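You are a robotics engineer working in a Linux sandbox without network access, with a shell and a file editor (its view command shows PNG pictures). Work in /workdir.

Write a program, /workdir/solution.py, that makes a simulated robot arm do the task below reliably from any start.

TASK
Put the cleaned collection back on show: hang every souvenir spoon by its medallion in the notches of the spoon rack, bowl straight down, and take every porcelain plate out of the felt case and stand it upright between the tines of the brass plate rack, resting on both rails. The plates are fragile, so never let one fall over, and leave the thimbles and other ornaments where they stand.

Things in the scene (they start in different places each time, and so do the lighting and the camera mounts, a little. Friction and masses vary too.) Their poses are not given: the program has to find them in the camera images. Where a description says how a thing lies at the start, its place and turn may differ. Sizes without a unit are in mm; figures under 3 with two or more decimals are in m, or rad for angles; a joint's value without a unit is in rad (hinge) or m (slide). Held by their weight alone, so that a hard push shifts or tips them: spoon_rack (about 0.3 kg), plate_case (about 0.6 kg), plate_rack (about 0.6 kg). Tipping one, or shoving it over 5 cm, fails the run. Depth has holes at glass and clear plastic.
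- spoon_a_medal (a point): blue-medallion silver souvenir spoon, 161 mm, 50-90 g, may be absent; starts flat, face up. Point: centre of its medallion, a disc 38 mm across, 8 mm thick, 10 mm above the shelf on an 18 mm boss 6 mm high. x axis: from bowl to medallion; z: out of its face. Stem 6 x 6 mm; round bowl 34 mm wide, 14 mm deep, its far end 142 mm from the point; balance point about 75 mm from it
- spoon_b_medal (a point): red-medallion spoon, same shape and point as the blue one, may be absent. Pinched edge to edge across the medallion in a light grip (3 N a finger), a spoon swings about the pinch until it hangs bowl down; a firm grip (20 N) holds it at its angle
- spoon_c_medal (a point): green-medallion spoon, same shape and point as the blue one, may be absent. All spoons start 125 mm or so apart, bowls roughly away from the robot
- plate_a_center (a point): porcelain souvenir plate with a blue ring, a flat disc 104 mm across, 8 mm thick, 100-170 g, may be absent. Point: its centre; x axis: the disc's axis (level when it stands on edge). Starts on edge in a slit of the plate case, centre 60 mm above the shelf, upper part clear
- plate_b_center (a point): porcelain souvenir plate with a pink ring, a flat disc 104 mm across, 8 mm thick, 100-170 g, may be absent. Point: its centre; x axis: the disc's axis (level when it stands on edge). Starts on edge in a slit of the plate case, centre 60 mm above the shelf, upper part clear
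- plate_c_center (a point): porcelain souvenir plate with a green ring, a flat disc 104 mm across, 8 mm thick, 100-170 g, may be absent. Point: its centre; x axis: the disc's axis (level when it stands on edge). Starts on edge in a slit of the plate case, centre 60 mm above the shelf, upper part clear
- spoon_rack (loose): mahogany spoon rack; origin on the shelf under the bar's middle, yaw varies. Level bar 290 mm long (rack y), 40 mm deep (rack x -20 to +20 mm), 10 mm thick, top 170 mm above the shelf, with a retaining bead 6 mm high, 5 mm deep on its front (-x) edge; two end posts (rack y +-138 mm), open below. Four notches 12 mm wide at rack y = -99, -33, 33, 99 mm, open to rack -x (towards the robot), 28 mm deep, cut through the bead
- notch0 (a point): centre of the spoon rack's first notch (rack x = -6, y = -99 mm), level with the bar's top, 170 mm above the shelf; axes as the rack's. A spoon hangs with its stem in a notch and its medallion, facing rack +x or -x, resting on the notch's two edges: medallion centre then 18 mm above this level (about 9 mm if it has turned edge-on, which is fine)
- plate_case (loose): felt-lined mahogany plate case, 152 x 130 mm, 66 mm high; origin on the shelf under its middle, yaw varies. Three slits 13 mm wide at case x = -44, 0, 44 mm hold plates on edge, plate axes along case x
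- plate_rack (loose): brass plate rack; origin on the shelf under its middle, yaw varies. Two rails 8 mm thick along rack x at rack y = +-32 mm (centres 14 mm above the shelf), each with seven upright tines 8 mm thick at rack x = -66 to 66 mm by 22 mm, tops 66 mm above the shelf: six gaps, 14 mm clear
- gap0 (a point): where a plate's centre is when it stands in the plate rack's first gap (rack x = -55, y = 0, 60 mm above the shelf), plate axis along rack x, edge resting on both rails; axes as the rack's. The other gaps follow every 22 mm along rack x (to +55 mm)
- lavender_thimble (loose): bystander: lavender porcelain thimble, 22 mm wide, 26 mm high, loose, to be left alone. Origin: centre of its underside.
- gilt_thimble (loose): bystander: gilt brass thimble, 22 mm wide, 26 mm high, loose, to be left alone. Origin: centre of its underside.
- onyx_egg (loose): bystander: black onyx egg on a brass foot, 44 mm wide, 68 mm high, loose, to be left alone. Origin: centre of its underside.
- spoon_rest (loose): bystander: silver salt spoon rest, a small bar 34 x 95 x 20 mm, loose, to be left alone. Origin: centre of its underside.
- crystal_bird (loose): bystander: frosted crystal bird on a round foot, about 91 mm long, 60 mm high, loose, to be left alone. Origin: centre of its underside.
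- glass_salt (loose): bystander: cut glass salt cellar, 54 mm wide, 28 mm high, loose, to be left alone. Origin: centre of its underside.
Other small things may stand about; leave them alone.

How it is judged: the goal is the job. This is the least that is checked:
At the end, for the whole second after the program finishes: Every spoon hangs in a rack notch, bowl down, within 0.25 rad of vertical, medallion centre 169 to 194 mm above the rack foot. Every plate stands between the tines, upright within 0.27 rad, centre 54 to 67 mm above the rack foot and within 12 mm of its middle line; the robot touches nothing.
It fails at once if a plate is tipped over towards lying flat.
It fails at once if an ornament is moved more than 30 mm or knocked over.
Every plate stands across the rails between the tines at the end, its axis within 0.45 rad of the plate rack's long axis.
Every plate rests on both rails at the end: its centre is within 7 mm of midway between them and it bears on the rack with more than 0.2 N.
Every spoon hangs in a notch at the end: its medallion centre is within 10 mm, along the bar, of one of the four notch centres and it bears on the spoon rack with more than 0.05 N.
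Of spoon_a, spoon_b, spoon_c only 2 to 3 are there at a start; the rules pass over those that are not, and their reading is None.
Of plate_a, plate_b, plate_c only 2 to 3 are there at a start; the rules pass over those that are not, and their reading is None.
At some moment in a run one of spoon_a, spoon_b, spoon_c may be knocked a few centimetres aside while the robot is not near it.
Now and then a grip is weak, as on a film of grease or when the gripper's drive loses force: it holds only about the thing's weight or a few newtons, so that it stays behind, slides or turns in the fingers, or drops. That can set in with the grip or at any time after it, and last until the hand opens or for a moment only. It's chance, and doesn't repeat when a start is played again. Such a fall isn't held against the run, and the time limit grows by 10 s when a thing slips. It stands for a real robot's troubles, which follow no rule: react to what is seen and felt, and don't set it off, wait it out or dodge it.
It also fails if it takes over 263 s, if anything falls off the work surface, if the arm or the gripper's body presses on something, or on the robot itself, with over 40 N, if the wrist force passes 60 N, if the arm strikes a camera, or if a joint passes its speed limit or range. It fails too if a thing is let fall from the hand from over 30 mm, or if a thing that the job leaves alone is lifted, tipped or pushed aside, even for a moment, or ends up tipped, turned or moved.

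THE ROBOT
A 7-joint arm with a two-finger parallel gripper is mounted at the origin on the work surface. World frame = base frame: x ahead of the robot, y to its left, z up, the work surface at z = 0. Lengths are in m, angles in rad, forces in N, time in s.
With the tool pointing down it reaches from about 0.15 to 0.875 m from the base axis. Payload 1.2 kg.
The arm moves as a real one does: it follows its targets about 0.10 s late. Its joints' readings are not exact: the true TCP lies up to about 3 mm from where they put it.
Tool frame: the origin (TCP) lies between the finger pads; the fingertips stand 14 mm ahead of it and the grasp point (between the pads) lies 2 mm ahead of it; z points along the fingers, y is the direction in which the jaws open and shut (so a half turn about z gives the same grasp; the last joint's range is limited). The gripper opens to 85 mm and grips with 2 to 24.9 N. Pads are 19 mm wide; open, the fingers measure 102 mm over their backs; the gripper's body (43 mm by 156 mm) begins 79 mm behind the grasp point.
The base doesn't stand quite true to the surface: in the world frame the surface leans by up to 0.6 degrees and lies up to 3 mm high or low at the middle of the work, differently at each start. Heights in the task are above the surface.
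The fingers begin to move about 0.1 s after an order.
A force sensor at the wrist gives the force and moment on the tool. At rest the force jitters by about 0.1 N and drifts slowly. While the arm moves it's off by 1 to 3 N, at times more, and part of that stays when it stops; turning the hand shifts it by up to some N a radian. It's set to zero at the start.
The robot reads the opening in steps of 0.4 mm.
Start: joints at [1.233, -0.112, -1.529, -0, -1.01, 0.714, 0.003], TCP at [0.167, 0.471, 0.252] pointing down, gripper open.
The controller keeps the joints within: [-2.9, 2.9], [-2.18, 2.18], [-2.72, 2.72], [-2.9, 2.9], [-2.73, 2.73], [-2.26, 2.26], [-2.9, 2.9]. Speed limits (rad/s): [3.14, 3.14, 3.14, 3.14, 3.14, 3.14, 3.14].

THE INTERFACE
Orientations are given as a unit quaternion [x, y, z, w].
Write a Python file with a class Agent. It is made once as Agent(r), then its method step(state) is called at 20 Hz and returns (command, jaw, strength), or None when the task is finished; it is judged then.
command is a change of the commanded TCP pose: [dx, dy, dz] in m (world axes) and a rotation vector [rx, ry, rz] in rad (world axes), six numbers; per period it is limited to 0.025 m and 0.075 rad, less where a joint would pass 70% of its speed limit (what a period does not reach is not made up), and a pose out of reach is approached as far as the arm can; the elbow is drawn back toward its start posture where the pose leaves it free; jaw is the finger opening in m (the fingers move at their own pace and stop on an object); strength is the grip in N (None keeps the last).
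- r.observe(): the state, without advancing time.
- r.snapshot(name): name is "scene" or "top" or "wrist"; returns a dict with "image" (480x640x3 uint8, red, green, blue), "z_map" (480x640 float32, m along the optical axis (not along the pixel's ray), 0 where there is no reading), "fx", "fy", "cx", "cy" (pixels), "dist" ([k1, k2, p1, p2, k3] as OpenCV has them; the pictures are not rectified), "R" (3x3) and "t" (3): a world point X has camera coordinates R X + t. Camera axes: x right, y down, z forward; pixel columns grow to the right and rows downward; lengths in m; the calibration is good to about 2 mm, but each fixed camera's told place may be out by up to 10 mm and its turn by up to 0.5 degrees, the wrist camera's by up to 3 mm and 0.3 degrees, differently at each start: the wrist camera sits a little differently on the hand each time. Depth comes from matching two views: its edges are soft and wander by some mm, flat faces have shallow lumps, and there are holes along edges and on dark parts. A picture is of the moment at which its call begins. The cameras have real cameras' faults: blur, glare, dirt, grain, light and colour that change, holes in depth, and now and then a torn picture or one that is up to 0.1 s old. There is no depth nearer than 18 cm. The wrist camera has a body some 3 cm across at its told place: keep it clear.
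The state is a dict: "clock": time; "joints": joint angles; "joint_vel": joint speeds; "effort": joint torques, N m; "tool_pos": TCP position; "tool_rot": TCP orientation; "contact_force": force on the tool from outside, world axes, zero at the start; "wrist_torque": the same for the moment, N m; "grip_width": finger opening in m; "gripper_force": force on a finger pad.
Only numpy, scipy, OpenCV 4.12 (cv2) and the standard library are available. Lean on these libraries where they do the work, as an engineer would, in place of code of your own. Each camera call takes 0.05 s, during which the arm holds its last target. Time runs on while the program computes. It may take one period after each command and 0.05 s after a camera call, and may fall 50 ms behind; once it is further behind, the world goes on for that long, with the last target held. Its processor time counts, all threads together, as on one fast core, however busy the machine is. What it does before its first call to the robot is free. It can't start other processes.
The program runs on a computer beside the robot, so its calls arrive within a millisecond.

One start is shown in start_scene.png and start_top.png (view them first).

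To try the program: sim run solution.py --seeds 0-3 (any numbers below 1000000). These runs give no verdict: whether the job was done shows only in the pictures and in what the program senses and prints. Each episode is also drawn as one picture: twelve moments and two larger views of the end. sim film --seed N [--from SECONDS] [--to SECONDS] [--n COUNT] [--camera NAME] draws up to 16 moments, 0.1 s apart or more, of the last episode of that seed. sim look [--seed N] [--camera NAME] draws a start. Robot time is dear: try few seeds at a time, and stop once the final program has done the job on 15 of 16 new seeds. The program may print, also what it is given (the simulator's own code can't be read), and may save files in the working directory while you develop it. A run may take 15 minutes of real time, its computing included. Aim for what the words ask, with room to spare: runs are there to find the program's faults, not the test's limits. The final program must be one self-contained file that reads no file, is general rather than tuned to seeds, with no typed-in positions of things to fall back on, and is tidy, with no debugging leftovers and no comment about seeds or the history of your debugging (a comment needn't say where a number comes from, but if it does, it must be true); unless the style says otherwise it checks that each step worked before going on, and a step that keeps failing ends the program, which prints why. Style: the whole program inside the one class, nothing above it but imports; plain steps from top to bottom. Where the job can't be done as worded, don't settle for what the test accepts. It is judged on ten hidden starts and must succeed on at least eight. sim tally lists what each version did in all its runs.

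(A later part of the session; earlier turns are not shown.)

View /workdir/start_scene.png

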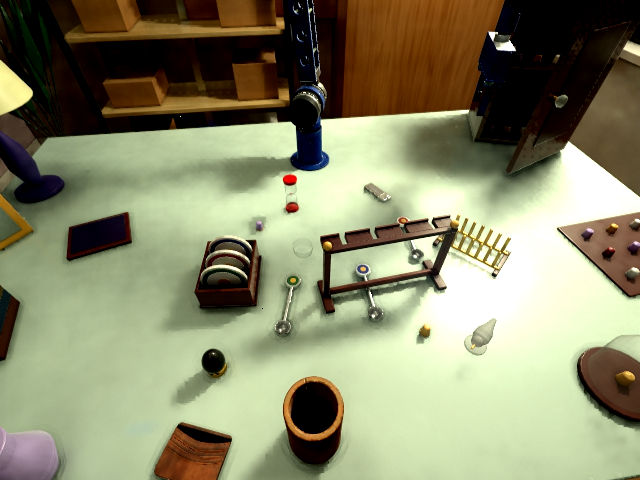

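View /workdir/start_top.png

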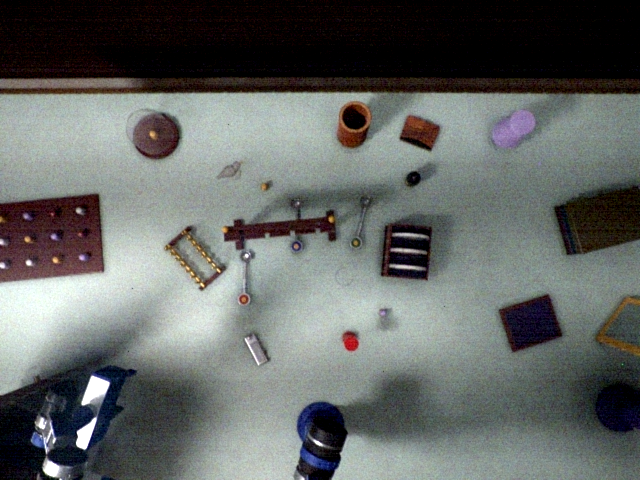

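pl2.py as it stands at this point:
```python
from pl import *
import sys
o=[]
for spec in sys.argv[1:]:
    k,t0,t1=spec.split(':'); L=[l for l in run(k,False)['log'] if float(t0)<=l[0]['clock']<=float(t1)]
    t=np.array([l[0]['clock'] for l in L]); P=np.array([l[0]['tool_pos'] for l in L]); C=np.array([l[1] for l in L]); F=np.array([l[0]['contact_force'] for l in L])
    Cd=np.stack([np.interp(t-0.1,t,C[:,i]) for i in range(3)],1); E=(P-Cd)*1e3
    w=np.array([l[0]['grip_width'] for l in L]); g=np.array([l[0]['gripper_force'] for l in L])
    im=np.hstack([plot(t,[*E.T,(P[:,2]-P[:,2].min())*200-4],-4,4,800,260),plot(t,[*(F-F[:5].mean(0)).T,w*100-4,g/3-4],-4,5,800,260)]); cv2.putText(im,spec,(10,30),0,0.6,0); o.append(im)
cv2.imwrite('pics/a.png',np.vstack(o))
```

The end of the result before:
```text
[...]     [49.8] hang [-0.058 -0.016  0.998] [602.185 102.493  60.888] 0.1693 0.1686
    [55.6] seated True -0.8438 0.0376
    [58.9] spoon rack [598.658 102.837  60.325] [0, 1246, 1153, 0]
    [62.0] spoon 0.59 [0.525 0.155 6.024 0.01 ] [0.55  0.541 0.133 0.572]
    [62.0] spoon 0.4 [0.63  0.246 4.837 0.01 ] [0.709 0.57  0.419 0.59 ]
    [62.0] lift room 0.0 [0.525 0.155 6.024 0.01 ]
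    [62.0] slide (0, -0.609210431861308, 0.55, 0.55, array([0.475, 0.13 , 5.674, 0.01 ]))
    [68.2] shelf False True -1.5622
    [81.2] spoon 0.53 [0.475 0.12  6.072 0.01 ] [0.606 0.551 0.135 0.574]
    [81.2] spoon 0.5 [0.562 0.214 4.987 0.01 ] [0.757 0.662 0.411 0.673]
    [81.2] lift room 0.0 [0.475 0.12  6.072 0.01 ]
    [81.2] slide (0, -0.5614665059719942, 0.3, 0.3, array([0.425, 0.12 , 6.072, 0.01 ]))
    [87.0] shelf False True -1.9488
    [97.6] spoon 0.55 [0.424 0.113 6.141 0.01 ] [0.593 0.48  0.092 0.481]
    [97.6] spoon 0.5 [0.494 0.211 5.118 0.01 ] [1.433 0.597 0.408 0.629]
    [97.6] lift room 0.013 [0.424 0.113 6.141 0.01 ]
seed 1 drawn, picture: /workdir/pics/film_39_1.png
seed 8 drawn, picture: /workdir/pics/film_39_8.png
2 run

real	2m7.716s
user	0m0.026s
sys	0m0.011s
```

```bash
cd /workdir; python3 pl2.py 61715:56:65 61715:75:84 94484:67.5:76 94484:86:94;  sim film --seed 1 --from 59.5 --to 62.5 --n 6 --camera wrist; sim film --seed 1 --from 78 --to 81 --n 6 --camera wrist; sim film --seed 8 --from 70.5 --to 73.5 --n 6 --camera wrist; python3 -c "
import cv2,numpy as np
cv2.imwrite('pics/b.png',np.vstack([cv2.imread(f'pics/part_{n}.png') for n in ('3_1','4_1','5_8')]))"
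```

View /workdir/pics/a.png

View /workdir/pics/b.png

```text
picture: /workdir/pics/part_3_1.png
picture: /workdir/pics/part_4_1.png
picture: /workdir/pics/part_5_8.png
```

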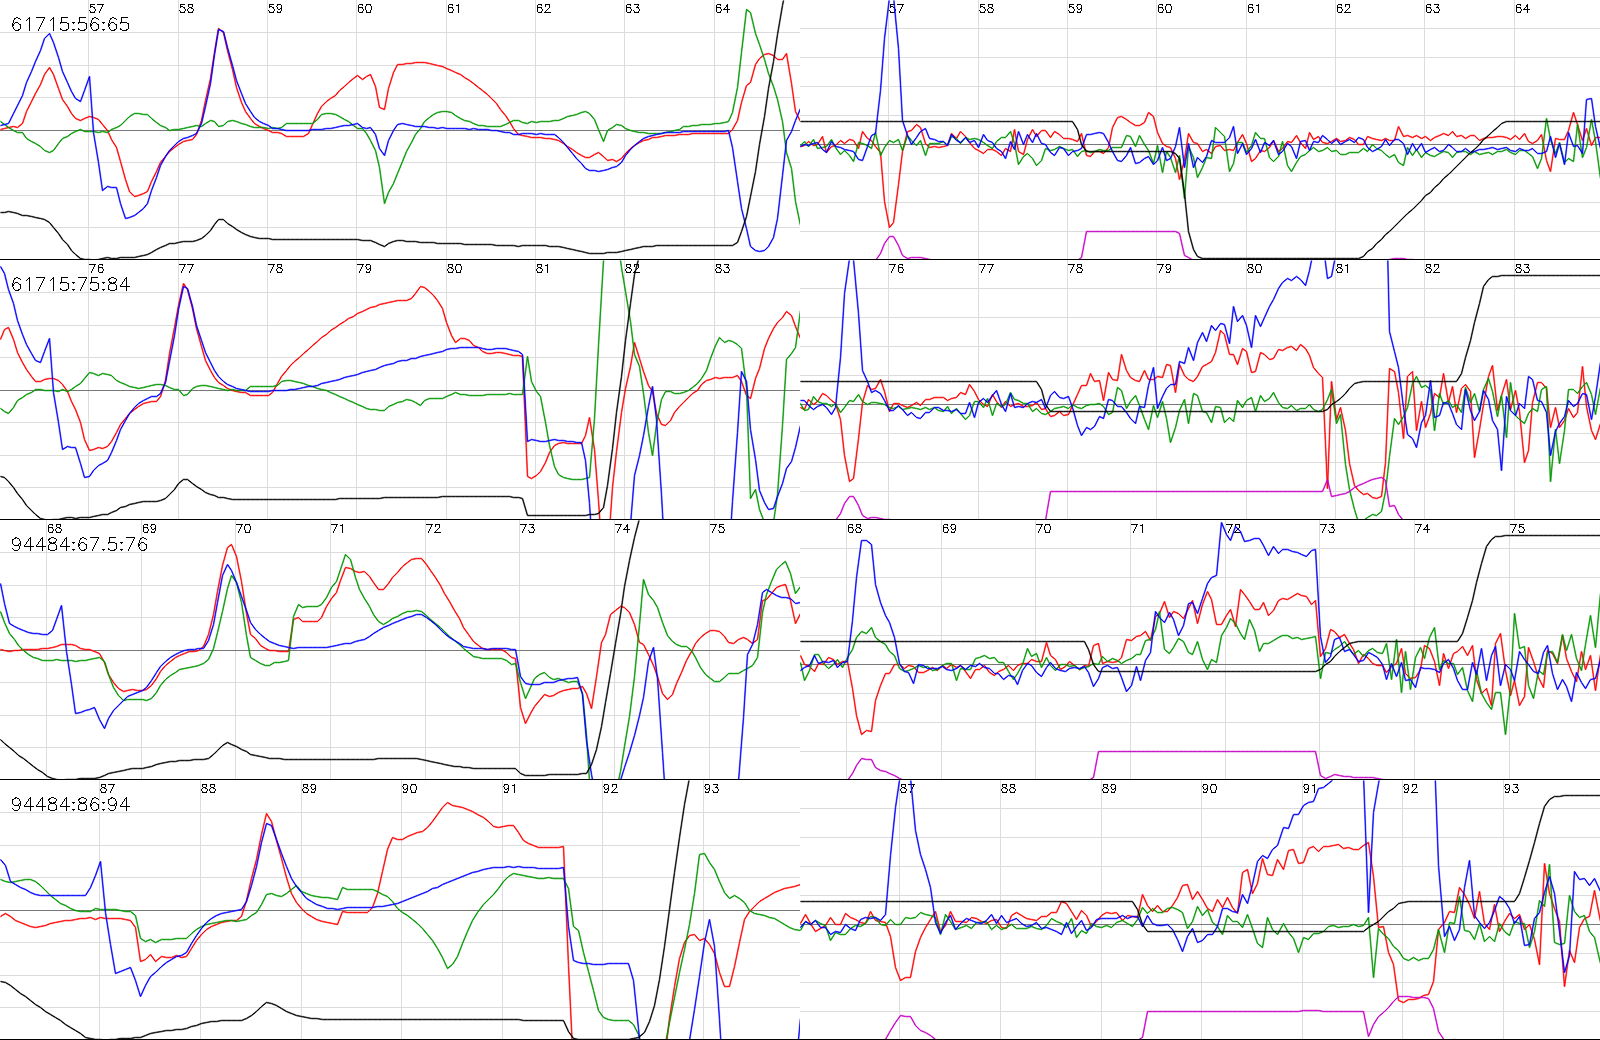

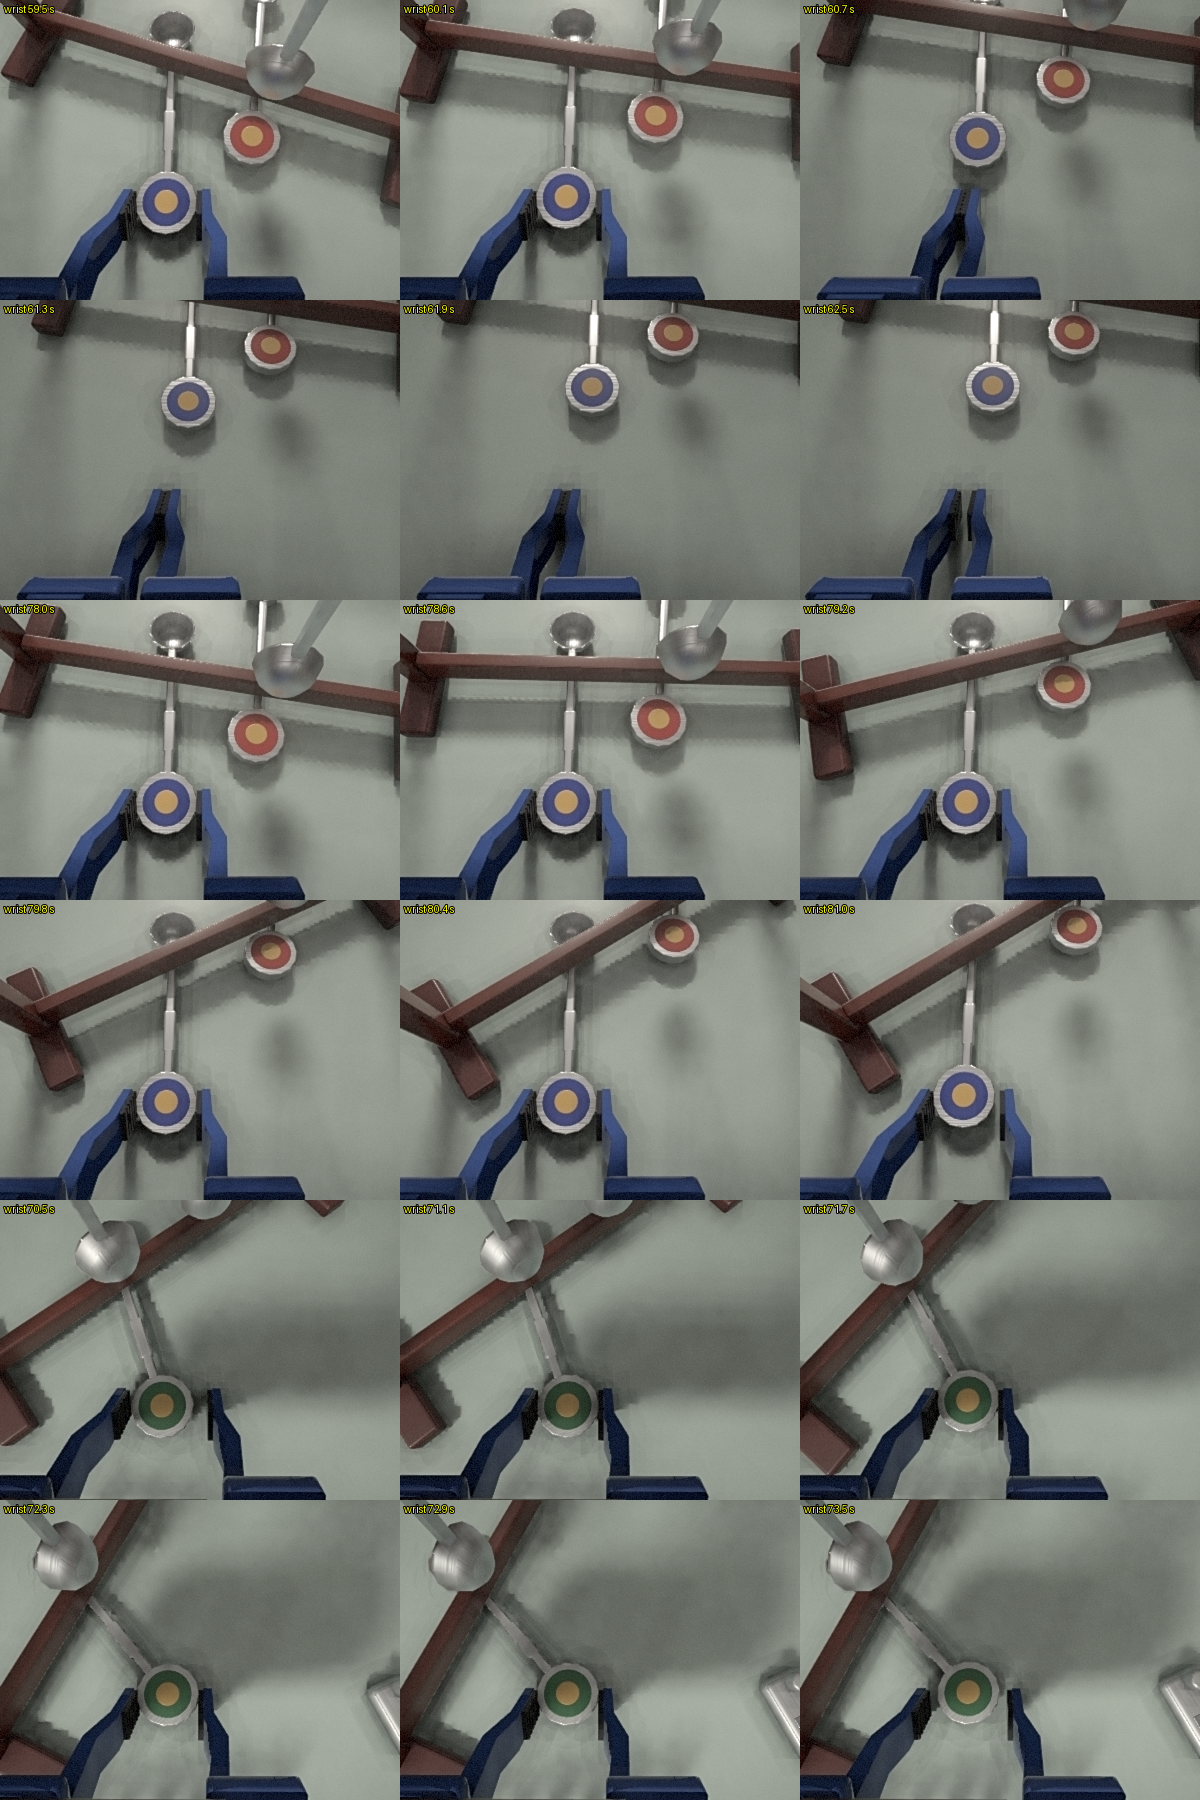

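```bash
cd /workdir; rm pics/look_*; for s in $(seq 12 59); do sim look --seed $s --camera top; done > looks.txt; python3 -c "
import cv2,numpy as np
F=[l.split()[-1] for l in open('looks.txt')]
T=[]
for i,f in enumerate(F):
    im=cv2.imread(f)[115:345,150:480].copy(); cv2.putText(im,str(i+12),(3,18),0,0.6,(0,0,255),2); T.append(im)
cv2.imwrite('pics/a.png',np.vstack([np.hstack(T[i*6:i*6+6]) for i in range(8)]))"
```

View /workdir/pics/a.png

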